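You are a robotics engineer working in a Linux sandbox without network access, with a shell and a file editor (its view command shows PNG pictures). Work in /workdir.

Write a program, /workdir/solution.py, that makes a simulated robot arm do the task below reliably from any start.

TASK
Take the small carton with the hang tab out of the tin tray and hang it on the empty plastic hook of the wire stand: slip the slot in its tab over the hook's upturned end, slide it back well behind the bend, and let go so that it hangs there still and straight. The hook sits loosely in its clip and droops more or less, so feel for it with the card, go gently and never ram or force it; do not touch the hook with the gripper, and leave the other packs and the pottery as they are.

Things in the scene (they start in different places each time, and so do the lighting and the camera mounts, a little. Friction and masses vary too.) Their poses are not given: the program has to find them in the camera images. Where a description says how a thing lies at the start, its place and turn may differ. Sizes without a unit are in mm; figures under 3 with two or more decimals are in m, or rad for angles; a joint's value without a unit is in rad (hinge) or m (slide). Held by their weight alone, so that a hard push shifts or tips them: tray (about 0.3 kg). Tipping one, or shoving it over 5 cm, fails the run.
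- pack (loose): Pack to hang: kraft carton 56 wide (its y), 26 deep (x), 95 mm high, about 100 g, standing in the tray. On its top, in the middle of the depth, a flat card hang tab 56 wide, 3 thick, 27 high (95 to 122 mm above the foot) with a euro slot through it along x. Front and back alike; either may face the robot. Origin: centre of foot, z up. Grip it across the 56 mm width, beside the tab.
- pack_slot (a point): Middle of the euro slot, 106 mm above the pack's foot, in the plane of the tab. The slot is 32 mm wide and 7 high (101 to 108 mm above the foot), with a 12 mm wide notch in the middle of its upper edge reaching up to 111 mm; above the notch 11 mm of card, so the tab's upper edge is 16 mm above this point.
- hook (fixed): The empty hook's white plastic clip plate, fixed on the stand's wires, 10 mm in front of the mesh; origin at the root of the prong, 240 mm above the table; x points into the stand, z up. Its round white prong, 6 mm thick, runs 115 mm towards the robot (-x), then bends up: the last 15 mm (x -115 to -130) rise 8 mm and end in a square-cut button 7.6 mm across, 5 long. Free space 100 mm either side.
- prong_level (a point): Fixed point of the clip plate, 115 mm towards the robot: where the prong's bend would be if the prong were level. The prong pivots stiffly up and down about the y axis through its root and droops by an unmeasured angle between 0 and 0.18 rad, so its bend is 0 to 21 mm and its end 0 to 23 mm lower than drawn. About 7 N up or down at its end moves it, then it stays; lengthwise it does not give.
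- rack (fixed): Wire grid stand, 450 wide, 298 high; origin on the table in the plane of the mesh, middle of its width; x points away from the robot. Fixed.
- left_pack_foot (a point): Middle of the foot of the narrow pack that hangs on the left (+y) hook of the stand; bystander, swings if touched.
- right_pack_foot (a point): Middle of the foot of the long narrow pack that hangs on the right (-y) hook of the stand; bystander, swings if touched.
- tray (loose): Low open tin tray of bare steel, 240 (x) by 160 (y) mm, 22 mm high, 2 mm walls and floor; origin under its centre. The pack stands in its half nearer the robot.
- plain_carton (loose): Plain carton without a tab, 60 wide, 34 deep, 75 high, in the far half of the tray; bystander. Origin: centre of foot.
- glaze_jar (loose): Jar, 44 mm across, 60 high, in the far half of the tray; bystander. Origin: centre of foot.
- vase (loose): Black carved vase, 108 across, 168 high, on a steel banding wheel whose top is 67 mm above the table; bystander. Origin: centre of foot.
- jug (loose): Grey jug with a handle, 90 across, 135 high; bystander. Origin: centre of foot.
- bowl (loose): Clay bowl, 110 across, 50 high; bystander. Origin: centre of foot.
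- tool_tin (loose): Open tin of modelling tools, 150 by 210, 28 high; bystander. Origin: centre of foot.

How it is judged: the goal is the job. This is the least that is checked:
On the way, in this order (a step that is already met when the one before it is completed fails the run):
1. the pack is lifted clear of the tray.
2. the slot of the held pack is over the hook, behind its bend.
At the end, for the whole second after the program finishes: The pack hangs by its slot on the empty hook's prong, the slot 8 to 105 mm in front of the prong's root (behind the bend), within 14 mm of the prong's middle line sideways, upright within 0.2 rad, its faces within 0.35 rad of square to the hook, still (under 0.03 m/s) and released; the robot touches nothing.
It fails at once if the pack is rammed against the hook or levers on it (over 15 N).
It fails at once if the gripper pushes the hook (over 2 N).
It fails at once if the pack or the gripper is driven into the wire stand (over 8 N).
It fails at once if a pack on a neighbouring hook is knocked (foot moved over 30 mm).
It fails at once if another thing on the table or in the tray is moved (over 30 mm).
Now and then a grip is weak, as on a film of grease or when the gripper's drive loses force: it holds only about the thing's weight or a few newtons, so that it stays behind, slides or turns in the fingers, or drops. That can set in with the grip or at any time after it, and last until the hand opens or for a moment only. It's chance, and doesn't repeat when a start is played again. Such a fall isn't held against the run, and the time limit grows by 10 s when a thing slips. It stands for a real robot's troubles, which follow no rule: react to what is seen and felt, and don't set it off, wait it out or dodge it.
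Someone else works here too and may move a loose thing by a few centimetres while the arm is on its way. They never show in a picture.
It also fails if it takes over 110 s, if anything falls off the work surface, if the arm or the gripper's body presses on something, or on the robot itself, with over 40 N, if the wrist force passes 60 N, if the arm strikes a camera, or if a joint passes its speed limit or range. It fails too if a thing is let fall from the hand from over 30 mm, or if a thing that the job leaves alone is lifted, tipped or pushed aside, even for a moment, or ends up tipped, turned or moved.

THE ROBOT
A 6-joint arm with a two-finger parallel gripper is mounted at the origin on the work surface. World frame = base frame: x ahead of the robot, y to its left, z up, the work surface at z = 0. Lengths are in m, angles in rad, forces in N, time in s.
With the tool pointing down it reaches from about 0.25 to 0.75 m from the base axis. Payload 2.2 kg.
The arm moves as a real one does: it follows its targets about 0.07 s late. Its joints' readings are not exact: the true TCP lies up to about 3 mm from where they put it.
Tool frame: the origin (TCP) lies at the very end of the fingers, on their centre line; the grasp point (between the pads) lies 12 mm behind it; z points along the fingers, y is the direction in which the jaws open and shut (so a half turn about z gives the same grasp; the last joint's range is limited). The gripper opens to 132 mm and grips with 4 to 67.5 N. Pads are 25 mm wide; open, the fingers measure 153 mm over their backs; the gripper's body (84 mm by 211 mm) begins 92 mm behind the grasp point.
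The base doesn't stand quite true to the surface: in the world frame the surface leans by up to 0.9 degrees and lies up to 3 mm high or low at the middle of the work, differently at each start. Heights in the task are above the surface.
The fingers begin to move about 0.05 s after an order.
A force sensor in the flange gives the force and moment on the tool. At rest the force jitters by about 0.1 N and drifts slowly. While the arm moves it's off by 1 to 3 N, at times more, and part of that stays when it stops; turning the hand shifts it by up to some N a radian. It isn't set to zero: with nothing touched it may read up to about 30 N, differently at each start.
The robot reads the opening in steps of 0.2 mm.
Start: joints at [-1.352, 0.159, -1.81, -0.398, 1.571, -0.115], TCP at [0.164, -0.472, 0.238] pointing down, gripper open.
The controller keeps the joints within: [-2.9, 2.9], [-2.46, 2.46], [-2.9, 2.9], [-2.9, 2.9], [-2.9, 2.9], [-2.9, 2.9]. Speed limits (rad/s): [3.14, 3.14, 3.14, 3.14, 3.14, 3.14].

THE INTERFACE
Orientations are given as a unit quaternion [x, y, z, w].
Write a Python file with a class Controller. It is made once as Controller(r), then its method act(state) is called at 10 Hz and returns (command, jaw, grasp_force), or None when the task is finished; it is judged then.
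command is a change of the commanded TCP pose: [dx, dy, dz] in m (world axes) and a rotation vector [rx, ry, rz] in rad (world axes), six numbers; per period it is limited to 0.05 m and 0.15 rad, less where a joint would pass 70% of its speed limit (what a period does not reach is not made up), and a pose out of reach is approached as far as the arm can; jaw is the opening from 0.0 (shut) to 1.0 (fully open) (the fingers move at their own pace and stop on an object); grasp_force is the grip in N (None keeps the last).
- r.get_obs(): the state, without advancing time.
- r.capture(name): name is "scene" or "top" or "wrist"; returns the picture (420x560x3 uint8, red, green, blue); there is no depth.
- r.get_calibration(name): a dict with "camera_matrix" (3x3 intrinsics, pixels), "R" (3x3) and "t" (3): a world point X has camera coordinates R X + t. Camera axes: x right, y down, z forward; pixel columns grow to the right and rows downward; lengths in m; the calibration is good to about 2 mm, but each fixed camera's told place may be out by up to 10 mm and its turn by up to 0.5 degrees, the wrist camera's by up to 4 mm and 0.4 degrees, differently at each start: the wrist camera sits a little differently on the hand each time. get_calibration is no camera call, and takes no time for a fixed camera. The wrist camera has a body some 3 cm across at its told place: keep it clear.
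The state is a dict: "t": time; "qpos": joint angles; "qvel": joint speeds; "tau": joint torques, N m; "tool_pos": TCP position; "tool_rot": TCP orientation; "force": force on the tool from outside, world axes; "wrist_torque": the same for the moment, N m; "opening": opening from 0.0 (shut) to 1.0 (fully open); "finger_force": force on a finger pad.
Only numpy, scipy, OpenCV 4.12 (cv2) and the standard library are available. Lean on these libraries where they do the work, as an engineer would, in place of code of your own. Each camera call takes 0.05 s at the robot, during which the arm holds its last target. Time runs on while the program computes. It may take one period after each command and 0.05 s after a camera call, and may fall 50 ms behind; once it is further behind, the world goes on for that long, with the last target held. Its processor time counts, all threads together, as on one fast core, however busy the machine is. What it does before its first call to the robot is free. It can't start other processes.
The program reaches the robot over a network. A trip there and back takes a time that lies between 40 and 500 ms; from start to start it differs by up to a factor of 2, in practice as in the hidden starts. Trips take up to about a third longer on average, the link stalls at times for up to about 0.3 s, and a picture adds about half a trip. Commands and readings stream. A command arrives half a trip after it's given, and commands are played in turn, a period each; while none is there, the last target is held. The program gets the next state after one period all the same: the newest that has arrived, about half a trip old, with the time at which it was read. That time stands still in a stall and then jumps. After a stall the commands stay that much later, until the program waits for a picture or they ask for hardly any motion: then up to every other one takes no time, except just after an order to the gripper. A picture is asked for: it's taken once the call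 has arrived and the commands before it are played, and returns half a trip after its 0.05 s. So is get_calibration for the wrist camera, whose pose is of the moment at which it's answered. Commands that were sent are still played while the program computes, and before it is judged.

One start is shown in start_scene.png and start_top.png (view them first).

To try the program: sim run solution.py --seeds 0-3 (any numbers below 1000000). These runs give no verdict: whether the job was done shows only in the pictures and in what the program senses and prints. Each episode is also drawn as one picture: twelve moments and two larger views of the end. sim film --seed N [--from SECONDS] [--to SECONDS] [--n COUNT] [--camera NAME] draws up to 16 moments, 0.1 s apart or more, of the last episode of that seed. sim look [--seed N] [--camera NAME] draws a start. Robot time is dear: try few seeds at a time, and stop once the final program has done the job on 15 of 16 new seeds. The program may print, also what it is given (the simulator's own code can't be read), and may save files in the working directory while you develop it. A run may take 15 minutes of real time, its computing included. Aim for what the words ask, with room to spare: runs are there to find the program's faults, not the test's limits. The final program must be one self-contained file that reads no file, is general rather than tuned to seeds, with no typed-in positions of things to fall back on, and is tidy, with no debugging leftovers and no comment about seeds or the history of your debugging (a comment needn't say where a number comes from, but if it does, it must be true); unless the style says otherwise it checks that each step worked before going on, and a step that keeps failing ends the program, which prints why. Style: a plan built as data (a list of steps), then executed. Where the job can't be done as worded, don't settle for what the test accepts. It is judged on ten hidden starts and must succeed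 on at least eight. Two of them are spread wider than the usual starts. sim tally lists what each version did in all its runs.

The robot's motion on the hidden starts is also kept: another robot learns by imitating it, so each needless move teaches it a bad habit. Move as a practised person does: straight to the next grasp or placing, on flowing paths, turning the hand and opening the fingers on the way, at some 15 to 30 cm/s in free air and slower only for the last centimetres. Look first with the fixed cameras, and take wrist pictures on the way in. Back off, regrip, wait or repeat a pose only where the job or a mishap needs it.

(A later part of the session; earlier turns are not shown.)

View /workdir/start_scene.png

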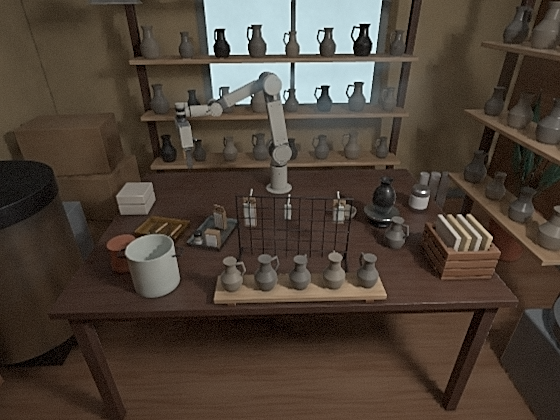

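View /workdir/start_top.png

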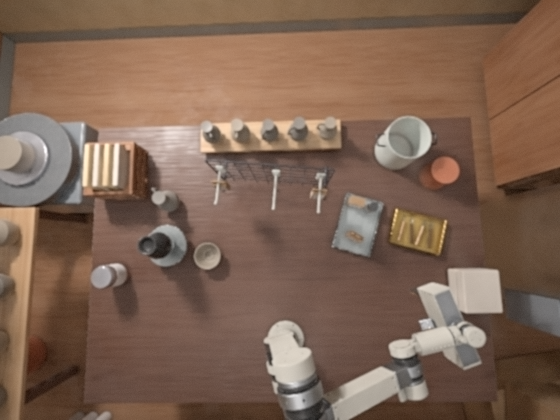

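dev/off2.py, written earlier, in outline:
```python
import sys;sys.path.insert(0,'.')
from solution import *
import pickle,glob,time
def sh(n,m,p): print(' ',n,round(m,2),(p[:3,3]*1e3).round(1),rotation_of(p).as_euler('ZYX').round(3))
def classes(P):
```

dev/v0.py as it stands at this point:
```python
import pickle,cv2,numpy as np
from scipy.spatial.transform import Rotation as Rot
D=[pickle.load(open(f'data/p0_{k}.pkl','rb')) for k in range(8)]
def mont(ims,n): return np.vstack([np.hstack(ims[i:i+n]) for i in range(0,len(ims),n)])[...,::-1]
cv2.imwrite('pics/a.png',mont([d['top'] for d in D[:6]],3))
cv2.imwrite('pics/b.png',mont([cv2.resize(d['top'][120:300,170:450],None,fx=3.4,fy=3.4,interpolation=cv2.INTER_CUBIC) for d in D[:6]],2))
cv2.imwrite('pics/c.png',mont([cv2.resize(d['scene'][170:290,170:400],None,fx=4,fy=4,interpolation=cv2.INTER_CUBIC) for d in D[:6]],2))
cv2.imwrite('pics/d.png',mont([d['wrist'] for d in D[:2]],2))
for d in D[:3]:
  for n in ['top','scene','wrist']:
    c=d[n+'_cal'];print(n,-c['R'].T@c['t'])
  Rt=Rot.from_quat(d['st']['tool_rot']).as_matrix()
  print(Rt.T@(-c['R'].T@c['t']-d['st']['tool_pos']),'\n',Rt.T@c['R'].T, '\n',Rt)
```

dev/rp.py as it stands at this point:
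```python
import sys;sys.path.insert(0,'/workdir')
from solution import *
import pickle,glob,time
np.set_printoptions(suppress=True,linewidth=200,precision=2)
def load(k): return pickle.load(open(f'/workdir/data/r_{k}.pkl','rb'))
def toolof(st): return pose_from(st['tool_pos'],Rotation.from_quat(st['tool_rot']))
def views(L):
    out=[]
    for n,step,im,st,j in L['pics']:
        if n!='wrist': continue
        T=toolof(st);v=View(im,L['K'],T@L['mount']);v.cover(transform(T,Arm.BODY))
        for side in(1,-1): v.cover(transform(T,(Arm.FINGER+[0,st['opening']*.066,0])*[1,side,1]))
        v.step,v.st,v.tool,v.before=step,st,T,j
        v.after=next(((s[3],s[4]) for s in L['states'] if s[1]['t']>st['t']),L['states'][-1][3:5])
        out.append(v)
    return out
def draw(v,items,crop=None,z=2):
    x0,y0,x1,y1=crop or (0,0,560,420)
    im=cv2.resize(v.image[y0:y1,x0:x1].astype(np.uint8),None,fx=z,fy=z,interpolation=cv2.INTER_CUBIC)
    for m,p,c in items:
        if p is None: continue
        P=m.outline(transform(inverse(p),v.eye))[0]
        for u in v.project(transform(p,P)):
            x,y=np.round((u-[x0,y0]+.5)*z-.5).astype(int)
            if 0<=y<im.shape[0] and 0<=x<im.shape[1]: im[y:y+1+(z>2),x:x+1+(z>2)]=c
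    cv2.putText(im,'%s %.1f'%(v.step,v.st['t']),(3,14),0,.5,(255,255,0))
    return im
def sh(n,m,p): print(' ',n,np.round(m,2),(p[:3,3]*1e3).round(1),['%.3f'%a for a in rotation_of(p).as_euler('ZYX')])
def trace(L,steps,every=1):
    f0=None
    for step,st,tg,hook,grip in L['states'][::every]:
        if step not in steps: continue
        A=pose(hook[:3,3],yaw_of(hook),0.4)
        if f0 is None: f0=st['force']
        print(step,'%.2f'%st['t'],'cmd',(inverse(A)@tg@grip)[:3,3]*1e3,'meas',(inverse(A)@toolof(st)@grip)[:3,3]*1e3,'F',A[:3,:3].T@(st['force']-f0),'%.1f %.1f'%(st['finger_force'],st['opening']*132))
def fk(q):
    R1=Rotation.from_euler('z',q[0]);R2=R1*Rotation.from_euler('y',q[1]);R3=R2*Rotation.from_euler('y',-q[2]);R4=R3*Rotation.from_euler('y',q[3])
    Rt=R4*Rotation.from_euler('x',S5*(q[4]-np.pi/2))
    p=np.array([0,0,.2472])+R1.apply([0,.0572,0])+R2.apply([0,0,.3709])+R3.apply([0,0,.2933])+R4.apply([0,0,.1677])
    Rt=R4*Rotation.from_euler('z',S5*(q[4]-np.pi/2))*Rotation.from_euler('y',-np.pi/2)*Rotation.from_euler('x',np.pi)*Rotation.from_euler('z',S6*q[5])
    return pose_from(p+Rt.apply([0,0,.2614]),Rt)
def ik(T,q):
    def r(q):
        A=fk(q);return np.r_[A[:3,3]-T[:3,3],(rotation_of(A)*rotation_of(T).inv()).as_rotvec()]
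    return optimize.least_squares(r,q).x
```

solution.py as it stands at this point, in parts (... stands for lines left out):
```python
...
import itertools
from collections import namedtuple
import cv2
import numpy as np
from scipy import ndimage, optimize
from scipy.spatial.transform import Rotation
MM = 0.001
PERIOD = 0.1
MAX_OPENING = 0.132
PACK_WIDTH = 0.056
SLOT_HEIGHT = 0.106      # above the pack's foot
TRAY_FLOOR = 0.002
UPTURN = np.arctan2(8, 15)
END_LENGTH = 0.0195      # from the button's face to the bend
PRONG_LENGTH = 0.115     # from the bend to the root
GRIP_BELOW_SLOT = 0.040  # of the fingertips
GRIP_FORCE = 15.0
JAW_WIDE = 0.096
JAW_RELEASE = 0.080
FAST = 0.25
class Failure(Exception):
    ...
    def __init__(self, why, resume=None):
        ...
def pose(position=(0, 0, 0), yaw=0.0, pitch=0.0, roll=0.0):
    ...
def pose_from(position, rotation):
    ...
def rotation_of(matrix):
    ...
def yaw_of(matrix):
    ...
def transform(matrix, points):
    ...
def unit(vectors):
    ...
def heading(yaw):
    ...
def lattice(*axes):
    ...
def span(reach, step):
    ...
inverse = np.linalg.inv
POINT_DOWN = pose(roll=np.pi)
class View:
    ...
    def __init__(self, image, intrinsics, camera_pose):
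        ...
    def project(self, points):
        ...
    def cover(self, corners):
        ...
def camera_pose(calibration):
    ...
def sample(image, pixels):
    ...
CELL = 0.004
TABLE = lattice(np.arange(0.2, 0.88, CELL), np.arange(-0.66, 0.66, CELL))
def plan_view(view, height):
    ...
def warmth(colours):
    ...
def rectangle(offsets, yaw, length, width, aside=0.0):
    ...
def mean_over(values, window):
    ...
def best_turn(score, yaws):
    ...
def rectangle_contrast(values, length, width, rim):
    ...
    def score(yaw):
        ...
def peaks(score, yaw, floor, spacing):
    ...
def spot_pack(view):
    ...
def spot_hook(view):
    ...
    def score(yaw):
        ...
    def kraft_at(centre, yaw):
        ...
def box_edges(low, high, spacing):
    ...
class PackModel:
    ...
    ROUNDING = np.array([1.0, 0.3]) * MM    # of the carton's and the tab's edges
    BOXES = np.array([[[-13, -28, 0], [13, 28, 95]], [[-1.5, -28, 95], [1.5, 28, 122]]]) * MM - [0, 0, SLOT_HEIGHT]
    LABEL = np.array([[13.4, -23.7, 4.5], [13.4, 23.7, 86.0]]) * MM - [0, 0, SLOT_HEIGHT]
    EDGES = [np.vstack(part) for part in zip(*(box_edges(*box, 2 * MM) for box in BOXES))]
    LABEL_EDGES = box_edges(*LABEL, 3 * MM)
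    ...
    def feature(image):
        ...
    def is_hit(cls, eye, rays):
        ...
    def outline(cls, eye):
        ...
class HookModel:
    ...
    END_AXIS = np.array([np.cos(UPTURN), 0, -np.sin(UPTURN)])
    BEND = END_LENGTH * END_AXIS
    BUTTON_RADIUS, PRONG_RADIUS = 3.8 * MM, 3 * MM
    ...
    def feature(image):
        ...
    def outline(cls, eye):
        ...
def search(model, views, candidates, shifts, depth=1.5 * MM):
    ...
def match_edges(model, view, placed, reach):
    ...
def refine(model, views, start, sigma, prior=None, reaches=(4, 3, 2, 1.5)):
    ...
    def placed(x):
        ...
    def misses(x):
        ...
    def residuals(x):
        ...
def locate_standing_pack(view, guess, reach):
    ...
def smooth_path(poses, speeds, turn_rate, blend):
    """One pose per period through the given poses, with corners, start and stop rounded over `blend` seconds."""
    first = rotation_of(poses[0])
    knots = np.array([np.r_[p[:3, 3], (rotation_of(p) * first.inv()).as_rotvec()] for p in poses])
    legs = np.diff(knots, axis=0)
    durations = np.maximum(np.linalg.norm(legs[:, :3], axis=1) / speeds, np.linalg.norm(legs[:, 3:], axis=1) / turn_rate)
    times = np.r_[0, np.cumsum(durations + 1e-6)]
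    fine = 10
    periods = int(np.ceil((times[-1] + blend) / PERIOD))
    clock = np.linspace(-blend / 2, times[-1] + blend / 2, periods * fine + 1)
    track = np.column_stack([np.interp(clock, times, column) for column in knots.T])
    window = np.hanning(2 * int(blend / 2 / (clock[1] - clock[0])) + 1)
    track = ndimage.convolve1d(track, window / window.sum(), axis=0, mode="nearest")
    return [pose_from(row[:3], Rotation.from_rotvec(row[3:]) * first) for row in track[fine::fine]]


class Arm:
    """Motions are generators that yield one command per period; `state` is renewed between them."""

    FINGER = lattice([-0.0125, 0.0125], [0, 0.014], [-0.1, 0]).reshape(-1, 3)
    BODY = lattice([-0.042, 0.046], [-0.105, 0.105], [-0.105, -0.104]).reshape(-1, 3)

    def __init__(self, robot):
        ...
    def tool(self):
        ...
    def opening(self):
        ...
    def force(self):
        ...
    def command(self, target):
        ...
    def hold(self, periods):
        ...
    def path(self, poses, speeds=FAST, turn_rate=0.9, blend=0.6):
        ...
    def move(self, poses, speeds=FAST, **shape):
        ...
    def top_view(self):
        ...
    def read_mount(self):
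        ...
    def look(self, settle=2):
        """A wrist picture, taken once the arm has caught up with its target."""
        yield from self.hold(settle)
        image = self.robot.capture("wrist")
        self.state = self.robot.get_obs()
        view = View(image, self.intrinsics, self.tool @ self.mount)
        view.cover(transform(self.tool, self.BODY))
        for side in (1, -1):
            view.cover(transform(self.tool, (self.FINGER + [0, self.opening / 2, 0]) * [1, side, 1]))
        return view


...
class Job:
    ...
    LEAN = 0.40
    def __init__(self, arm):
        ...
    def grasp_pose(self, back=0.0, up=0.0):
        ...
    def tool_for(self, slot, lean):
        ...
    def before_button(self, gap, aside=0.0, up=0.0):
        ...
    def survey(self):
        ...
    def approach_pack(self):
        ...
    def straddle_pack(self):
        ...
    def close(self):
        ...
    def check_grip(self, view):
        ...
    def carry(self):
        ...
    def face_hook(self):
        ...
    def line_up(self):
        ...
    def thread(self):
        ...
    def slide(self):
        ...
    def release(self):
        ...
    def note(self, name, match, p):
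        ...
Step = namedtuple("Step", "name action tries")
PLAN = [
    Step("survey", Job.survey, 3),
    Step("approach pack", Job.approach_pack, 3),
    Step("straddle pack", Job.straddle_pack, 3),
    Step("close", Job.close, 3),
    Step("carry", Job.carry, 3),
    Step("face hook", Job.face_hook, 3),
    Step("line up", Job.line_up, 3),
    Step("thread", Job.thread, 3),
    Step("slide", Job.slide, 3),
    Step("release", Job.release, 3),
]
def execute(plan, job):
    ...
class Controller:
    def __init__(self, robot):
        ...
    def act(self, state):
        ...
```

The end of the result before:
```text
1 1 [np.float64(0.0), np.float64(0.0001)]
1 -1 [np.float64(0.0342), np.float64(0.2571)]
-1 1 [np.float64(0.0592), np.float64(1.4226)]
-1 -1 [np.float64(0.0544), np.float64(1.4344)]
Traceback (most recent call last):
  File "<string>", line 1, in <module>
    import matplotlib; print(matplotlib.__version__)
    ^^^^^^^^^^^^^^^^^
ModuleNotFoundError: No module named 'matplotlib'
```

```bash
cd /workdir; echo "S5=S6=1" >> dev/rp.py; cat > dev/joints.py <<'E'
exec(open('dev/rp.py').read())
L=load(sys.argv[1]);t0,t1=map(float,sys.argv[2:4])
np.set_printoptions(suppress=True,linewidth=200,formatter={'float':'{:6.1f}'.format})
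q0=None
for step,st,tg,h,g in L['states']:
    if t0<=st['t']<=t1:
        q=ik(tg,st['qpos']);q0=q if q0 is None else q0
        print(step[:6],'%.2f'%st['t'],(q-q0)*1e3,(st['qpos']-q0)*1e3,st['tau'][:5])
E
python3 dev/joints.py 46186 11.5 16; echo; python3 dev/joints.py 53877 26.5 30; echo;  python3 dev/joints.py 42704 4.5 7.5; python3 - <<'E'
exec(open('dev/rp.py').read())
for k in('32161','46186','42704','53877'):
    L=load(k);v=views(L)[1]
    S=[s for s in L['states'] if abs(s[1]['t']-v.st['t']-.2)<1]
    print(k,'pic',v.st['t'],(v.tool[:3,3]-S[-3][2][:3,3])*1e3,v.st['qvel']*1e3)
    for s in S: print('  ',s[0],'%.2f'%s[1]['t'],(s[1]['tool_pos']-v.tool[:3,3])*1e3,'%.1f %.1f'%(s[1]['opening']*132,s[1]['finger_force']))
E
```

```text
line u 11.53 [   0.0    0.0    0.0    0.0    0.0    0.0] [  -0.0   -2.0   -1.0   -0.8   -0.8   -0.3] [   4.5  -13.5   17.1   -0.8    0.6]
line u 12.21 [  -0.5    2.5    4.2    1.8   -0.5   -0.9] [  -0.0   -2.0   -0.9   -0.7   -0.8   -0.2] [   2.6  -15.5   17.1   -0.8    0.8]
line u 12.30 [  -1.8    9.6   16.2    7.0   -1.7   -3.5] [  -0.0   -2.0   -0.9   -0.7   -0.8   -0.2] [   2.4  -15.7   17.1   -0.9    0.8]
line u 12.41 [  -3.6   19.5   32.9   14.3   -3.5   -7.0] [   0.0   -2.0   -0.9   -0.7   -0.4   -0.2] [   2.2  -16.0   17.1   -0.9    0.6]
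line u 12.51 [  -5.3   29.1   48.6   20.8   -5.0  -10.1] [  -0.0   -2.0   -0.9   -0.7   -0.4   -0.2] [   1.9  -15.7   17.4   -0.8    0.6]
line u 12.60 [  -6.2   36.5   59.5   24.5   -5.8  -11.9] [   0.0   -1.9    0.5    0.1   -0.4   -0.2] [   0.9  -10.8   18.2   -0.9    0.4]
line u 12.70 [  -6.7   42.2   66.4   25.7   -6.1  -12.4] [  -0.0    1.0    6.6    2.6   -0.4   -0.2] [  -1.1   -9.6   18.8   -0.8    0.0]
line u 12.80 [  -7.0   47.4   72.4   26.5   -6.2  -12.7] [   0.0    9.1   19.6    8.3   -0.7   -3.0] [  -4.3  -10.7   18.6   -0.8   -0.6]
line u 12.91 [  -7.3   51.2   76.7   27.1   -6.3  -12.9] [  -0.3   20.5   37.9   15.8   -3.2   -7.3] [  -6.6  -12.5   17.6   -0.7   -0.6]
line u 13.00 [  -7.3   52.5   78.2   27.3   -6.3  -13.0] [  -2.4   29.2   51.3   20.9   -5.0  -10.1] [  -5.6  -13.6   16.9   -0.8   -0.5]
line u 13.11 [  -7.4   52.6   78.3   27.3   -6.3  -13.0] [  -4.8   36.9   61.7   24.1   -6.1  -11.9] [  -5.4  -13.7   17.1   -0.8   -0.5]
line u 13.20 [  -7.4   52.6   78.3   27.3   -6.3  -13.0] [  -6.1   41.8   67.4   25.2   -6.5  -12.5] [  -5.5  -13.3   17.5   -0.8   -0.5]
line u 13.30 [  -7.4   52.6   78.3   27.3   -6.3  -13.0] [  -7.1   46.6   72.8   25.9   -6.7  -12.9] [  -5.5  -14.0   17.3   -0.8   -0.5]
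line u 13.41 [  -7.4   52.6   78.3   27.3   -6.3  -13.0] [  -7.7   49.9   76.6   26.3   -6.9  -13.2] [  -5.5  -14.7   17.1   -0.8   -0.5]
thread 13.51 [  -7.4   52.6   78.3   27.2   -6.3  -13.0] [  -7.8   50.7   77.6   26.5   -6.9  -13.3] [  -5.5  -14.4   17.3   -0.8   -0.5]
thread 14.17 [  -7.3   52.9   78.0   26.1   -6.3  -12.4] [  -7.9   50.7   77.6   26.5   -7.0  -13.4] [  -5.5  -15.8   17.2   -0.8   -0.5]
thread 14.26 [  -7.2   53.3   77.5   23.9   -6.3  -11.2] [  -7.9   50.7   77.6   26.5   -7.0  -13.4] [  -5.5  -15.9   17.2   -0.8   -0.5]
thread 14.36 [  -7.1   53.8   76.9   21.6   -6.3   -9.9] [  -7.9   50.7   77.6   26.5   -7.0  -13.4] [  -5.5  -16.1   17.2   -0.8   -0.5]
thread 14.46 [  -7.0   54.3   76.3   19.3   -6.4   -8.7] [  -7.9   50.8   77.6   26.5   -7.0  -13.4] [  -5.5  -16.2   17.1   -0.9   -0.5]
thread 14.55 [  -6.9   54.7   75.7   17.0   -6.4   -7.4] [  -7.9   50.7   77.6   26.5   -7.0  -13.4] [  -5.4  -15.9   16.8   -1.2   -0.5]
thread 14.65 [  -6.8   55.4   75.4   15.0   -6.4   -6.4] [  -7.9   50.8   77.6   26.5   -7.0  -13.4] [  -5.3  -14.9   16.1   -2.1   -0.6]
thread 14.77 [  -6.9   56.6   76.5   14.4   -6.4   -6.0] [  -7.9   50.7   77.6   26.5   -7.0  -13.4] [  -5.0  -13.0   14.8   -3.7   -0.6]
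thread 14.87 [  -7.0   58.2   78.4   14.6   -6.4   -6.1] [  -7.9   50.7   77.6   23.9   -7.0  -11.4] [  -4.8  -11.6   13.5   -3.8   -0.6]
thread 14.96 [  -7.1   59.9   80.2   14.9   -6.5   -6.2] [  -7.9   51.9   77.6   20.2   -7.0   -9.7] [  -4.5  -14.0   11.9   -3.8   -0.6]
thread 15.05 [  -7.2   61.5   82.1   15.2   -6.5   -6.3] [  -7.9   52.8   77.6   17.3   -7.0   -8.3] [  -4.2  -14.0   10.5   -3.8   -0.6]
thread 15.16 [  -7.3   63.1   84.0   15.5   -6.6   -6.4] [  -7.9   53.7   77.6   14.9   -7.0   -7.1] [  -4.0  -13.5   10.0   -3.8   -0.6]
thread 15.26 [  -7.4   64.7   85.9   15.7   -6.6   -6.5] [  -7.9   55.1   77.6   14.3   -7.0   -6.7] [  -3.9  -13.6   11.1   -3.8   -0.6]
thread 15.36 [  -7.5   66.4   87.8   16.0   -6.6   -6.6] [  -7.9   56.7   77.6   14.2   -7.0   -6.7] [  -3.8  -13.8   13.2   -3.8   -0.7]
thread 15.46 [  -7.6   68.0   89.7   16.3   -6.7   -6.7] [  -7.9   58.4   77.6   14.3   -7.2   -6.7] [  -3.8  -13.8   16.1   -3.7   -0.5]
thread 15.56 [  -7.7   69.6   91.7   16.6   -6.7   -6.8] [  -7.9   60.0   78.0   14.3   -7.4   -6.7] [  -3.8  -13.9   18.4   -3.6   -0.5]
thread 15.66 [  -7.8   71.3   93.6   16.9   -6.8   -6.9] [  -7.9   61.9   80.6   14.4   -7.4   -6.7] [  -3.9  -14.8   18.7   -3.4   -0.5]
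thread 15.76 [  -7.8   70.7   93.0   16.8   -6.7   -6.8] [  -7.8   63.8   82.9   14.5   -7.4   -6.7] [  -4.0  -15.6   19.8   -3.3   -0.5]
thread 15.84 [  -7.6   65.8   87.7   16.5   -6.7   -6.7] [  -7.8   65.2   84.7   14.5   -7.4   -6.7] [  -4.1  -16.2   20.6   -3.1   -0.6]
thread 15.97 [  -7.4   58.9   80.5   16.1   -6.6   -6.5] [  -7.8   67.4   87.3   14.6   -7.3   -6.7] [  -4.3  -16.9   21.4   -2.8   -0.6]

slide 26.52 [   0.0    0.0    0.0    0.0    0.0    0.0] [  -3.2    9.5   45.4   95.9   16.9   -5.4] [   5.3  -36.8    6.8   -4.7   -0.5]
slide 26.60 [   0.6   -2.0   -9.7  -20.8   -3.8    1.0] [  -2.7    7.3   37.1   79.0   13.8   -4.4] [   5.3  -36.7    6.8   -4.7   -0.5]
slide 26.71 [   1.2   -3.8  -19.2  -41.6   -7.6    1.9] [  -2.0    4.4   26.4   56.8    9.7   -3.2] [   5.3  -36.6    6.8   -4.7   -0.5]
slide 26.82 [   1.8   -5.5  -28.7  -62.5  -11.5    2.8] [  -1.4    1.8   15.7   34.5    5.7   -2.0] [   5.3  -36.6    6.8   -4.8   -0.5]
slide 26.92 [   2.5   -7.0  -38.2  -83.5  -15.4    3.6] [  -0.8   -0.4    5.9   13.9    1.9   -1.0] [   5.3  -36.5    6.8   -4.8   -0.5]
slide 27.02 [   3.1   -8.3  -47.5 -104.6  -19.3    4.4] [  -0.2   -2.5   -3.8   -6.8   -1.9   -0.0] [   5.3  -36.4    6.8   -4.8   -0.5]
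slide 27.12 [   3.7   -9.5  -56.7 -125.7  -23.2    5.1] [   0.4   -4.5  -13.4  -27.6   -5.7    0.9] [   5.3  -36.4    6.8   -4.9   -0.5]
slide 27.22 [   4.4  -10.5  -65.8 -146.8  -27.1    5.8] [   1.0   -6.2  -23.0  -48.5   -9.5    1.8] [   5.3  -36.3    6.8   -4.9   -0.5]
slide 27.31 [   4.7  -10.1  -71.4 -163.8  -30.4    6.1] [   1.6   -7.7  -31.7  -67.6  -13.1    2.6] [   5.3  -36.2    6.8   -4.9   -0.6]
slide 27.41 [   4.1   -6.6  -68.0 -169.2  -32.0    5.5] [   2.3   -9.2  -41.1  -88.7  -17.0    3.4] [   5.3  -36.2    6.8   -5.0   -0.6]
slide 27.52 [   2.9   -0.5  -57.1 -165.2  -32.2    4.3] [   2.9  -10.6  -51.2 -111.5  -21.2    4.2] [   5.3  -36.1    6.8   -5.0   -0.6]
slide 27.62 [   1.5    6.0  -44.8 -159.5  -32.2    2.9] [   3.6  -11.7  -60.4 -132.7  -25.1    4.9] [   5.3  -36.1    6.8   -5.0   -0.6]
slide 27.70 [   0.2   12.6  -32.4 -153.6  -32.2    1.6] [   4.1  -12.3  -67.5 -149.6  -28.2    5.4] [   5.2  -35.4    7.5   -4.9   -0.6]
slide 27.80 [  -1.2   19.2  -19.8 -147.7  -32.2    0.2] [   4.3  -12.3  -72.4 -164.8  -31.2    5.6] [   4.9  -29.3    9.0   -4.8   -0.6]
slide 27.91 [  -2.5   25.9   -7.2 -141.7  -32.2   -1.1] [   4.3  -12.3  -72.3 -169.9  -32.8    5.6] [   3.0  -11.8   19.4   -4.4   -0.6]
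slide 28.00 [  -3.8   32.4    5.2 -135.8  -32.1   -2.4] [   4.3   -9.0  -64.8 -169.9  -33.0    5.6] [   0.9  -10.3   19.7   -2.3   -0.6]
slide 28.11 [  -4.7   37.3   14.5 -131.4  -32.1   -3.3] [   4.3    0.4  -47.8 -165.0  -33.1    4.3] [  -2.2  -12.8   18.1   -1.7   -0.6]
slide 28.21 [  -5.1   39.1   18.0 -129.8  -32.1   -3.7] [   4.3    9.2  -33.2 -157.3  -33.1    2.3] [  -5.7  -13.2   18.1   -1.7   -0.5]
slide 28.31 [  -5.1   39.3   18.3 -129.6  -32.1   -3.7] [   3.3   17.2  -19.9 -149.9  -33.1    0.5] [  -6.0  -13.4   18.3   -1.7   -0.5]
slide 28.42 [  -5.1   39.3   18.3 -129.6  -32.1   -3.7] [   0.2   25.2   -5.7 -142.7  -33.1   -1.3] [  -5.5  -13.6   18.3   -1.7   -0.5]
slide 28.51 [  -5.1   39.3   18.3 -129.6  -32.1   -3.7] [  -2.3   31.3    5.5 -137.2  -33.1   -2.5] [  -5.2  -14.5   17.6   -1.7   -0.5]
releas 28.62 [  -5.1   39.3   18.3 -129.6  -32.1   -3.7] [  -4.4   36.2   14.5 -132.9  -33.1   -3.5] [  -5.1  -15.5   17.1   -1.7   -0.5]
releas 29.23 [  -5.1   39.3   18.3 -129.6  -32.1   -3.7] [  -5.5   37.7   17.2 -131.0  -33.1   -4.0] [  -5.4  -16.1   17.6   -1.7   -0.3]
releas 29.32 [  -5.1   39.3   18.3 -129.6  -32.1   -3.7] [  -5.5   37.7   17.2 -131.0  -33.1   -4.0] [  -5.3  -16.3   17.6   -1.7   -0.3]
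releas 29.43 [  -5.1   39.3   18.3 -129.6  -32.1   -3.7] [  -5.5   37.7   17.1 -130.9  -33.1   -4.1] [  -5.3  -16.5   17.6   -1.8   -0.3]
releas 29.52 [  -5.1   39.3   18.3 -129.6  -32.1   -3.7] [  -5.5   37.6   17.2 -131.0  -33.1   -4.1] [  -5.3  -16.7   17.5   -1.7   -0.3]
releas 29.62 [  -5.1   39.1   18.4 -129.4  -32.1   -3.7] [  -5.5   37.6   17.2 -131.0  -33.1   -4.1] [  -5.3  -16.9   17.5   -1.7   -0.2]
releas 29.73 [  -5.0   37.2   19.3 -126.5  -32.1   -3.6] [  -5.5   37.6   17.2 -131.0  -33.1   -4.1] [  -5.3  -17.0   17.5   -1.7   -0.2]
releas 29.83 [  -4.5   30.2   22.9 -116.0  -32.1   -3.1] [  -5.5   37.6   17.2 -131.0  -33.1   -4.1] [  -5.4  -17.2   17.4   -1.7   -0.2]
releas 29.93 [  -3.6   16.5   30.5  -94.6  -32.2   -2.2] [  -5.5   37.6   17.2 -131.0  -33.1   -4.1] [  -5.3  -17.3   17.4   -1.7   -0.2]

stradd 4.51 [   0.0    0.0    0.0    0.0    0.0    0.0] [ -23.9 -119.0   17.7  133.1    1.0   10.5] [   6.1   -3.4   16.1   -4.7    0.7]
stradd 4.61 [   0.0   23.3  -13.6  -36.9   -0.0   -0.0] [ -18.4 -100.9   19.8  116.5    1.0    7.7] [   6.1   -2.3   15.9   -4.8    0.7]
stradd 4.72 [   0.0   47.2  -25.6  -72.8    0.0   -0.0] [  -9.9  -70.0   21.9   89.0    1.0    3.7] [   5.3   -6.8   15.3   -4.8    0.7]
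stradd 4.82 [   0.0   67.9  -34.6 -102.5   -0.0   -0.0] [  -3.7  -40.2   21.9   58.5    1.5    0.7] [   4.6  -10.8    7.6   -5.1    0.5]
stradd 4.91 [   0.0   80.3  -39.3 -119.6    0.0   -0.0] [  -1.0  -16.8   19.1   26.3    1.5   -0.7] [   4.6  -10.0    2.7   -4.7    0.5]
stradd 5.02 [   0.0   84.0  -40.7 -124.7   -0.0   -0.0] [  -0.3    8.2    4.9  -13.0    1.5   -1.0] [   5.0   -9.4    4.7   -4.9    0.5]
stradd 5.11 [   0.0   84.3  -40.8 -125.1    0.0   -0.0] [  -0.4   29.6   -7.7  -46.4    1.5   -1.1] [   4.9   -9.5    4.9   -4.9    0.5]
stradd 5.22 [   0.0   84.3  -40.8 -125.1    0.0   -0.0] [  -0.3   54.6  -20.0  -83.1    1.5   -1.1] [   4.9  -11.6    4.9   -4.9    0.5]
stradd 5.32 [   0.0   84.3  -40.8 -125.1   -0.0   -0.0] [  -0.4   73.2  -28.9 -108.5    1.5   -1.1] [   4.7  -15.3    4.8   -4.8    0.5]
close 5.41 [   0.0   84.3  -40.8 -125.1   -0.0   -0.0] [  -0.3   82.1  -35.2 -120.9    1.5   -1.1] [   4.4  -16.8    5.4   -4.7    0.4]
close 5.99 [   0.0   84.3  -40.8 -125.1   -0.0   -0.0] [  -0.4   84.1  -40.6 -126.0    1.5   -1.1] [   2.6  -21.7    4.3   -4.3    0.1]
close 6.11 [   0.0   84.3  -40.8 -125.1   -0.0   -0.0] [  -0.4   84.1  -40.8 -126.0    1.5   -1.1] [   2.2  -23.0    4.3   -4.3    0.0]
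close 6.21 [   0.0   84.3  -40.8 -125.1   -0.0   -0.0] [  -0.4   84.1  -40.8 -126.0    1.5   -1.1] [   1.9  -24.2    4.3   -4.2   -0.0]
close 6.32 [   0.0   84.3  -40.8 -125.1   -0.0   -0.0] [  -0.4   84.1  -40.9 -126.0    1.5   -1.1] [   1.6  -25.5    4.3   -4.1   -0.1]
close 6.41 [   0.0   84.3  -40.8 -125.1   -0.0   -0.0] [  -0.4   84.1  -40.9 -126.0    1.5   -1.1] [   1.3  -26.6    4.3   -4.1   -0.2]
carry 6.51 [   0.0   84.1  -40.7 -124.8   -0.0   -0.0] [  -0.3   84.1  -40.9 -126.0    1.4   -1.1] [   1.0  -27.7    4.4   -4.0   -0.1]
carry 6.61 [   0.0   81.1  -39.6 -120.7   -0.0   -0.0] [  -0.3   84.1  -40.9 -126.0    1.4   -1.1] [   0.7  -28.9    4.3   -4.0   -0.1]
carry 6.72 [   0.0   70.3  -35.5 -105.8   -0.0   -0.0] [  -0.4   84.1  -40.9 -126.0    1.4   -1.1] [   0.4  -30.2    4.3   -3.9   -0.1]
carry 6.81 [   0.0   49.2  -26.6  -75.8    0.0   -0.0] [  -0.4   84.1  -40.9 -126.0    1.4   -1.1] [   0.1  -31.3    4.4   -3.8   -0.2]
carry 6.90 [   0.0   20.6  -12.1  -32.7    0.0   -0.0] [  -0.4   84.1  -40.9 -126.0    1.4   -1.1] [  -0.2  -32.9    4.4   -3.7   -0.1]
carry 7.00 [   0.1  -10.2    6.7   17.0   -0.1    0.1] [  -0.3   83.9  -41.0 -125.9    1.4   -1.1] [  -0.5  -38.4    5.5   -2.4   -0.2]
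carry 7.11 [   2.6  -39.6   28.7   71.2   -2.3    2.4] [  -0.3   77.9  -41.0 -118.7    1.4   -1.1] [  -0.8  -40.6   10.9   -1.5   -0.2]
carry 7.21 [  13.3  -67.5   54.3  136.8  -12.0   12.7] [  -0.4   62.5  -39.6  -95.1    1.4   -1.1] [  -1.1  -43.0   18.5   -1.7   -0.3]
carry 7.31 [  37.0  -93.0   85.4  220.7  -32.2   35.7] [  -0.4   37.7  -27.6  -59.5    1.4   -1.1] [  -1.2  -41.4   16.6   -1.3   -0.3]
carry 7.41 [  72.6 -113.6  124.2  323.0  -60.2   71.3] [  -0.3    7.5  -10.6  -14.3    1.4   -1.1] [  -1.0  -39.2   16.7   -1.2   -0.3]
32161 pic 6.275 [  0.29  -0.36 -18.42] [ 0.36  0.16 -1.7   1.16  0.08 -0.4 ]
   straddle pack 5.54 [ 2.26 -1.93 20.71] 96.0 0.0
   straddle pack 5.64 [ 1.5  -1.29  9.92] 96.0 0.0
   straddle pack 5.74 [ 0.62 -0.53  3.13] 96.0 0.0
   close 5.84 [ 0.36 -0.3   0.59] 96.0 0.0
   close 6.38 [-0.03  0.03 -0.04] 96.0 0.0
   close 6.48 [-0.06  0.05 -0.06] 96.0 0.0
   close 6.58 [-0.08  0.06 -0.09] 96.0 0.0
   close 6.68 [-0.09  0.07 -0.1 ] 84.6 0.0
   close 6.78 [-0.09  0.01 -0.08] 58.6 2.0
   carry 6.88 [ 0.02  0.08 -0.02] 55.7 15.0
   carry 6.97 [-0.    0.07 -0.03] 55.7 15.0
   carry 7.08 [ 0.    0.08 -0.02] 55.7 15.0
   carry 7.18 [ 0.    0.07 -0.02] 55.7 15.0
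   carry 7.28 [-0.    0.08 -0.03] 55.7 15.0
   carry 7.38 [ 0.    0.08 -0.04] 55.7 15.0
46186 pic 6.225 [  0.17  -0.55 -17.48] [-0.08 -0.16 -1.58  1.    0.06 -0.67]
   straddle pack 5.51 [ 3.62  1.07 16.05] 96.0 0.0
   straddle pack 5.60 [3.23 1.3  7.26] 96.0 0.0
   close 5.69 [2.26 1.33 2.09] 96.0 0.0
   close 6.33 [-0.07  0.02 -0.04] 96.0 0.0
   close 6.41 [-0.1   0.04 -0.06] 96.0 0.0
   close 6.52 [-0.12  0.05 -0.08] 96.0 0.0
   close 6.62 [-0.14  0.06 -0.09] 88.2 0.0
   close 6.72 [-0.15  0.06 -0.09] 63.2 0.0
   carry 6.82 [-0.17 -0.03 -0.07] 55.7 15.0
   carry 6.91 [-0.18 -0.02 -0.08] 55.7 15.0
   carry 7.02 [-0.18 -0.03 -0.08] 55.7 15.0
   carry 7.12 [-0.17 -0.03 -0.07] 55.7 15.0
   carry 7.22 [-0.18 -0.02 -0.08] 55.7 15.0
   carry 7.31 [-0.18 -0.02 -0.08] 55.7 15.0
42704 pic 5.9 [  0.43  -0.13 -17.16] [-0.13 -0.81 -2.52 -1.37 -0.24 -0.25]
   straddle pack 5.11 [ 3.04 -2.29 30.89] 96.0 0.0
   straddle pack 5.22 [ 2.92 -2.19 17.65] 96.0 0.0
   straddle pack 5.32 [ 2.31 -1.75  7.69] 96.0 0.0
   close 5.41 [ 1.23 -0.93  2.2 ] 96.0 0.0
   close 5.99 [-0.07  0.04 -0.06] 96.0 0.0
   close 6.11 [-0.12  0.08 -0.11] 96.0 0.0
   close 6.21 [-0.15  0.09 -0.14] 96.0 0.0
   close 6.32 [-0.16  0.11 -0.15] 88.2 0.0
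   close 6.41 [-0.17  0.11 -0.15] 65.3 0.0
   carry 6.51 [-0.19  0.1  -0.16] 55.7 15.0
   carry 6.61 [-0.19  0.1  -0.16] 55.7 15.0
   carry 6.72 [-0.2   0.1  -0.17] 55.7 15.0
   carry 6.81 [-0.2   0.1  -0.17] 55.7 15.0
   carry 6.90 [-0.2   0.1  -0.16] 55.7 15.0
   carry 7.00 [-0.21  0.12 -0.09] 55.7 15.0
53877 pic 6.5 [  0.28  -0.3  -33.85] [ 0.55 -0.29 -2.85 -1.78  0.52  0.71]
   straddle pack 5.78 [ 3.29 -2.8  19.91] 96.0 0.0
   straddle pack 5.88 [ 2.88 -2.59  9.4 ] 96.0 0.0
   close 5.97 [ 1.65 -1.92  3.12] 96.0 0.0
   close 6.59 [-0.08  0.04 -0.06] 96.0 0.0
   close 6.70 [-0.13  0.07 -0.1 ] 96.0 0.0
   close 6.80 [-0.16  0.09 -0.13] 96.0 0.0
   close 6.90 [-0.17  0.09 -0.14] 88.2 0.0
   close 7.00 [-0.18  0.11 -0.15] 63.2 0.0
   carry 7.10 [-0.17  0.13 -0.14] 55.7 15.0
   carry 7.20 [-0.17  0.13 -0.15] 55.7 15.0
   carry 7.30 [-0.16  0.13 -0.14] 55.7 15.0
   carry 7.40 [-0.17  0.12 -0.14] 55.7 15.0
   carry 7.50 [-0.17  0.13 -0.14] 55.7 15.0
   carry 7.60 [-0.19  0.14 -0.04] 55.7 15.0
   carry 7.69 [-0.89  0.53  1.86] 55.7 15.0
```

```bash
cd /workdir; python3 - <<'E'
exec(open('dev/rp.py').read())
sys.path.insert(0,'dev');from off2 import report
rows=[]
for k in('32161','46186','42704','53877'):
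    L=load(k);V=views(L)
    p=V[1].tool@V[1].after[1]
    sh('low',0,p);report(V[1],p)
    g=V[2].tool@V[2].after[1];report(V[2],g)
    rows.append(np.hstack([draw(V[1],[(PackModel,p,(0,255,0))],(205,190,355,305),4),draw(V[2],[(PackModel,g,(0,255,0))],(205,190,355,305),4),draw(V[4],[],(205,190,355,305),4)]))
    for v in V[1:5]:
        print('   ',np.linalg.norm(np.gradient(v.image[280:305,262:300].mean(1),axis=0),axis=1).round().astype(int))
cv2.imwrite('pics/a.png',np.vstack(rows)[...,::-1])
E
```

View /workdir/pics/a.png

```text
  low 0 [ 517.9 -365.4  109.5] ['0.336', '0.020', '0.005']
     foot -0.18(27) labbot -0.37(15) other 0.33(111)
     foot 0.05(27) labbot -0.65(15) other -0.02(101)
    [ 1  1  3  3 20 20  5  9 25 38 11 20 52 35 22  5  2  6  5  3  1  0  1  0  1]
    [ 4  3  2 26 27  1  1  7  5 97 99  5  8  3  2  2  5  1  6  1  1  3  1  0  1]
    [ 4  3  1 27 27  1  1  7  5 91 94  8  5  4  1  1  0  3  2  0  0  0  1  2  6]
    [ 5  4  2 27 27  1  1  7  5 93 98  6  5  3  7  3  4  4  1  1  1  2  3  0  2]
  low 0 [ 440.6 -195.3  101.8] ['-0.619', '0.011', '0.004']
     foot -0.19(25) labbot -0.40(15) other 0.02(107)
     foot 0.32(27) labbot 1.05(15) other -0.14(99)
    [ 2  3  2  1  0  1  4 35 72 32  4  4  9 31 29 18 15  2 11 10  6  8  6  5  5]
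    [ 2  3  2  1  0  0 10 30 30  9  2  2  3  3  2  2  1  3  4  4  6  1  3  4  2]
    [ 1  1  0  0  0  2 10 19 22 12  1  2  3  3  2  4  1  3  0  0  1  2  0  0  3]
    [ 1  1  1  1  1  1  8 11 15 12  1  2  4  6  3  2  2  2  2  2  1  1  3  0  3]
  low 0 [ 502.8 -305.2  100.5] ['0.041', '-0.011', '0.003']
     foot 0.11(27) labbot 1.23(15) other -0.00(116)
     foot 0.14(27) labbot 0.92(15) other -0.09(109)
    [ 2  0  3  3  1 22  3 22  1  1  2 20 24  2  1  5  3 10  2 12  8  1 11  0 17]
    [ 2  1  1  2  1  5 11  5  2  3 22 46 19  3  1  0  5  6  1  2  1  5  4  4  6]
    [ 1  1  1  2  3  2  3  2  2  3 28 53 20  2  6  2  4  4  0  0  1  1  1  1  4]
    [ 0  1  2  1  1  8 13  4  3  2 26 46 15  2  1  3  1  1  3  4  9  2  5  1  1]
  low 0 [ 505.8 -206.7  107.6] ['-0.265', '0.018', '-0.005']
     foot -0.16(26) labbot -0.38(15) other 0.02(106)
     foot 1.11(27) labbot 0.02(15) other -0.05(99)
    [ 1  4  5  1  1  4 24 33  5  3  5  7 26 35 10  4  2  3  2  6 13 13  9  7  4]
    [ 4  4  3  1  2  2 24 25  5  3  4 31 32  5  4  5  7  2  6  4  4  4  0  4  5]
    [ 3  3  2  0  3  3 30 29  3  4  4 30 32  3  4  1  4  3  2  5  0  5  3  1  2]
    [ 5  5  3  1  4  6 50 46  3  4  3 14 12  3  2  1  0  0  1  3  0  4  1  2  0]
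```

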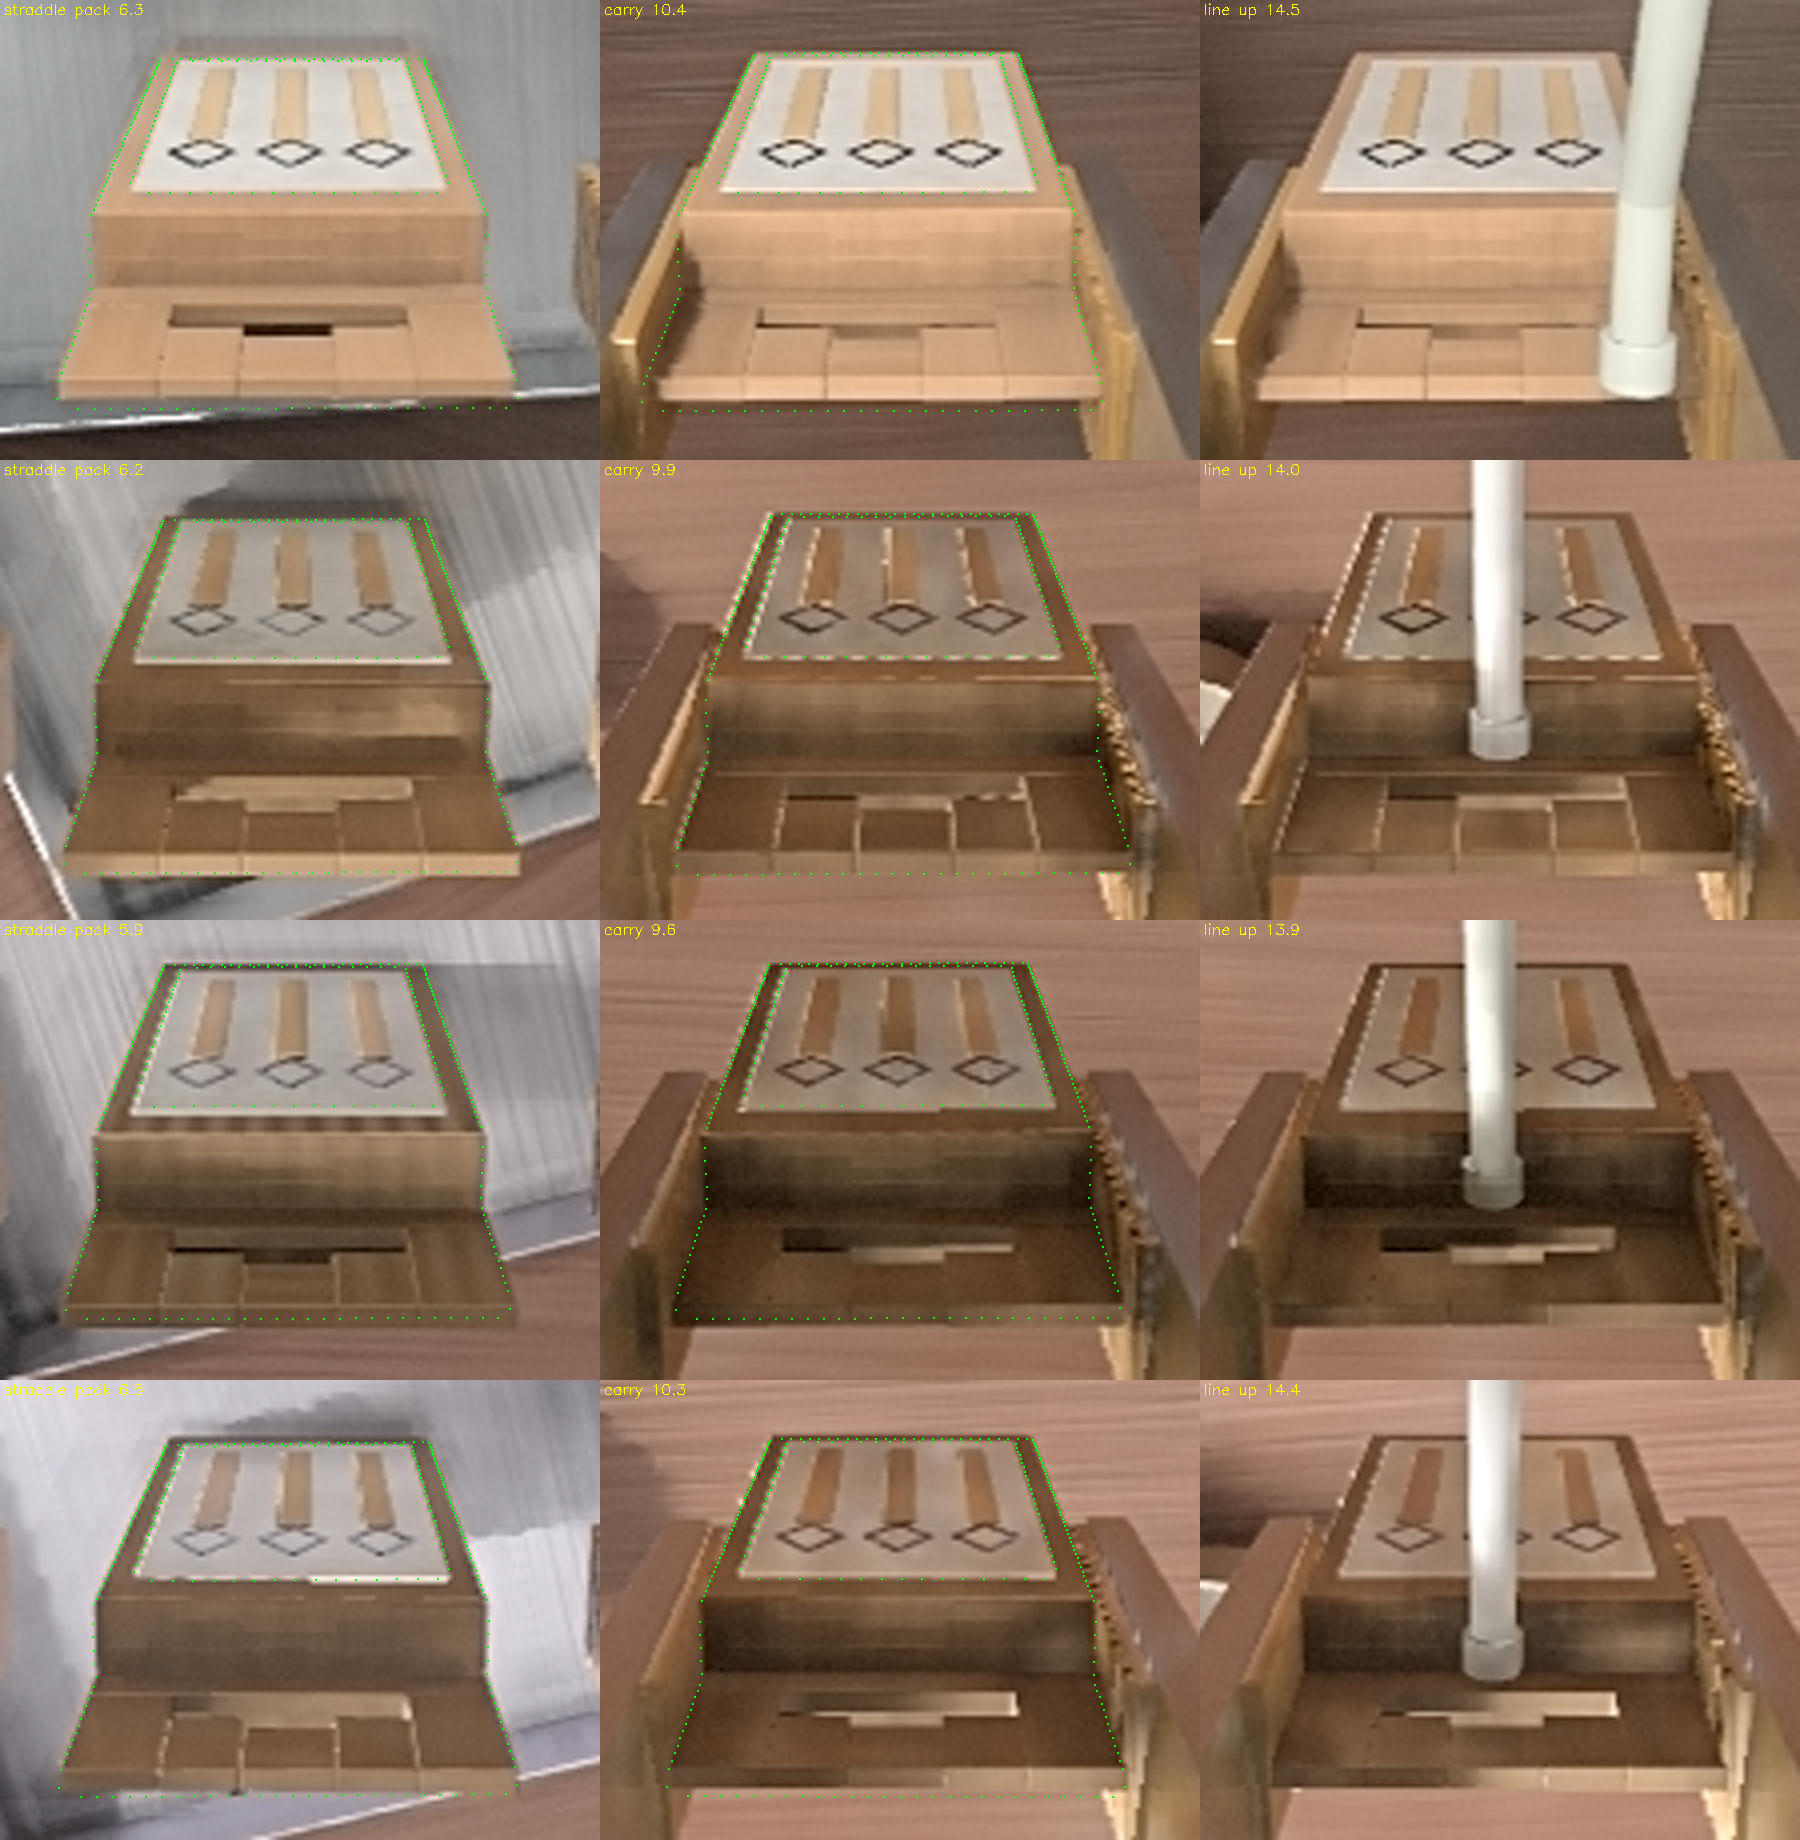

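```bash
cd /workdir; python3 - <<'E'
s=open('solution.py').read()
s=s.replace('''    BODY = lattice([-0.042, 0.046], [-0.105, 0.105], [-0.105, -0.104]).reshape(-1, 3)
''','''    BODY_ROW = 320    # the gripper's body fills the wrist picture below this row
''').replace("view.cover(transform(self.tool, self.BODY))","view.clear[self.BODY_ROW:] = 0")
open('solution.py','w').write(s)
s=open('dev/rp.py').read().replace("v.cover(transform(T,Arm.BODY))","v.clear[Arm.BODY_ROW:]=0");open('dev/rp.py','w').write(s)
E
python3 - <<'E'
exec(open('dev/rp.py').read())
sys.path.insert(0,'dev');from off2 import report
ims=[]
for k in('32161','46186','42704','53877'):
    L=load(k);V=views(L);print(k)
    p=V[1].tool@V[1].after[1]
    h,m=refine(PackModel,[V[0]],p,[0.01, 0.01, 0.01, 0.008, 0.008, 0.1]);sh('hover',m,h)
    p,m=refine(PackModel,[V[1]],p,[0.01, 0.01, 0.01, 0.008, 0.008, 0.1]);sh('low',m,p);report(V[1],p)
    g=inverse(V[1].tool)@p;g[1,3]=V[2].after[1][1,3]
    for v in V[2:5]:
        q,m=refine(PackModel,[v],v.tool@g,[0.005, 0.005, 0.005, 0.008, 0.05, 0.008]);sh('  free',m,inverse(v.tool@g)@q)
    H=V[4].after[0] if k!='32161' else pose([.561,.1316,.2476],-.085,0)
    H,_=search(HookModel,V[2:5],[H],lattice(*[span(.003,.001)]*3))
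    H,m=refine(HookModel,V[2:5],H,[0.01, 0.01, 0.01, 0.005, 0.08, 0.06]);sh('hook',m,H)
    for v in V[2:5]:
        for s in (.012,.05):
            c=HookModel.END_AXIS*s if s<.02 else HookModel.BEND+[s-.02,0,0]
            x,y=v.project(transform(H,c));x,y=int(round(x)),int(round(y))
            if v is V[2] or v is V[3] and s>.02: print('   ',v.image[y-1:y+2,x-11:x+12,2].mean(0).astype(int),(v.image[y-1:y+2,x-11:x+12,0]-v.image[y-1:y+2,x-11:x+12,1]).mean(0).astype(int))
E
```

```text
32161
  hover 0.92 [ 518.1 -365.6  106.4] ['0.334', '0.020', '0.002']
  low 0.88 [ 518.  -365.3  109.7] ['0.335', '0.020', '0.005']
     foot -0.21(27) labbot -0.37(15) labtop 0.23(15) other 0.23(156) tabL 0.15(14) tabR 0.11(13) tabtop 0.42(13)
    free 0.91 [-1.1 -0.1 -4.3] ['0.002', '-0.014', '-0.004']
    free 0.64 [-3.2 -0.1 -8.4] ['-0.000', '-0.024', '0.002']
    free 0.83 [-2.   0.1 -6. ] ['0.001', '-0.018', '-0.004']
  hook 0.8 [560.9 131.4 247.5] ['-0.079', '-0.033', '-0.000']
    [ 64  60  54 141 227 235 233 232 230 228 223 217 211 202 196 178 146 121 108  61  54  54  56] [20 17 13  9  4  0 -1 -2 -2 -3 -2 -2 -2 -2  0  0  2  5  9 13 15 17 18]
    [ 79  78  77  74  76 144 213 219 215 212 210 207 204 198 192 186 176 161 140 121 109 103 101] [21 21 20 17 13  9  4  0 -1 -2 -2 -3 -3 -2 -2 -2  0  0  1  3  5  7 11]
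    [ 92  89 108 170 208 212 214 215 216 217 216 216 215 211 209 204 197 191 180 161 117  89  91] [18 15 11  6  2  0 -1 -2 -2 -2 -2 -2 -2 -3 -2 -2 -1  0  1  5 10 13 17]
46186
  hover 0.93 [ 441.8 -196.2  100.4] ['-0.621', '0.010', '0.005']
  low 0.88 [ 440.6 -195.5  102.8] ['-0.623', '0.010', '0.006']
     foot -0.04(26) labbot -0.54(15) labtop -1.20(15) other 0.02(156) tabL 0.27(14) tabR 0.21(14) tabtop -0.05(26)
    free 0.81 [-1.2 -0.1 -2.7] ['-0.000', '-0.020', '-0.002']
    free 0.81 [-0.9 -0.  -2.3] ['0.001', '-0.018', '-0.003']
    free 0.79 [-0.1  0.  -0.5] ['0.002', '-0.005', '-0.004']
  hook 0.82 [555.3 117.3 243.5] ['-0.032', '-0.124', '-0.000']
    [121 118 118 115 114 213 255 255 254 254 249 231 206 177 165 164 160 154 143 125 119 116 119] [36 35 34 30 24 17  0  0  0  0  1  5  7  9 11 13 15 19 23 28 32 35 36]
    [143 143 142 142 141 139 137 149 218 255 255 254 254 252 238 219 203 185 167 158 154 148 145] [29 29 29 29 29 27 24 19 10  0  0  0  0  0  4  5  6  6  7  9  9 11 13]
    [114 112 110 108 195 255 255 255 255 255 254 254 253 247 226 197 168 152 135 117 115 113 115] [40 38 34 28 20  0  0  0  0  0  0  0  0  1  5  8 11 16 23 30 35 38 40]
42704
  hover 0.89 [ 504.  -305.7  102.9] ['0.036', '-0.012', '0.006']
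  low 0.83 [ 503.  -305.4  103.5] ['0.036', '-0.008', '0.006']
     foot 1.11(27) labbot 0.25(15) labtop -1.07(15) other -0.05(156) tabL 0.23(14) tabR 0.61(14) tabtop -0.07(27)
    free 0.93 [-0.5 -0.1 -1.8] ['0.004', '-0.011', '-0.001']
    free 0.94 [-0.5 -0.  -1.5] ['0.002', '-0.010', '-0.001']
    free 0.89 [-0.3 -0.1 -1.4] ['0.004', '-0.010', '-0.000']
  hook 0.84 [561.3  40.2 231.5] ['0.057', '-0.132', '0.001']
    [123 121 121 126 208 255 254 253 247 229 211 189 169 162 158 150 142 130 124 125 123 121 123] [34 32 28 22 16  0  0  0  0  2  2  4  5  6  8 11 15 20 26 30 33 35 36]
    [117 129 185 240 250 243 232 221 211 199 182 165 156 153 151 148 144 139 131 125 119 119 118] [24 19 14  6  0  1  2  1  2  2  2  3  3  3  4  5  7 10 13 18 23 26 29]
    [115 114 111 157 240 255 255 254 253 251 250 248 240 229 214 191 170 158 146 121 117 118 117] [36 33 28 21  6  0  0  0  0  0  0  0  1  2  3  4  7 12 18 25 31 34 36]
53877
  hover 0.85 [ 507.1 -207.3  105.5] ['-0.276', '0.019', '-0.002']
  low 0.93 [ 505.7 -206.8  106.8] ['-0.273', '0.020', '-0.004']
     foot -0.20(23) labbot -0.35(15) labtop -0.46(15) other 0.02(156) tabL 0.00(14) tabR 0.30(14) tabtop -0.06(23)
    free 0.88 [-0.1  0.2 -1. ] ['-0.008', '-0.009', '-0.002']
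    free 0.82 [-0.1  0.2 -0.8] ['-0.009', '-0.009', '-0.003']
    free 0.9 [-0.5  0.1 -1.9] ['-0.009', '-0.015', '-0.001']
  hook 0.54 [548.6 192.5 227.3] ['-0.075', '-0.117', '-0.001']
    [131 133 132 132 130 217 255 255 255 255 255 237 211 185 173 166 157 148 145 140 138 139 137] [34 34 32 29 24 16  0  0  0  0  0  3  4  6  8 11 14 19 24 29 32 34 35]
    [158 158 161 200 251 255 255 255 255 255 247 223 198 180 173 167 160 150 141 145 161 161 159] [30 28 23 18  1  0  0  0  0  0  1  3  5  5  7  9 11 14 18 22 27 30 32]
    [147 148 147 147 146 217 255 255 255 255 255 255 255 255 248 229 202 182 174 162 149 148 146] [36 36 35 31 25 18  0  0  0  0  0  0  0  0  1  4  7 11 16 23 28 33 36]
```

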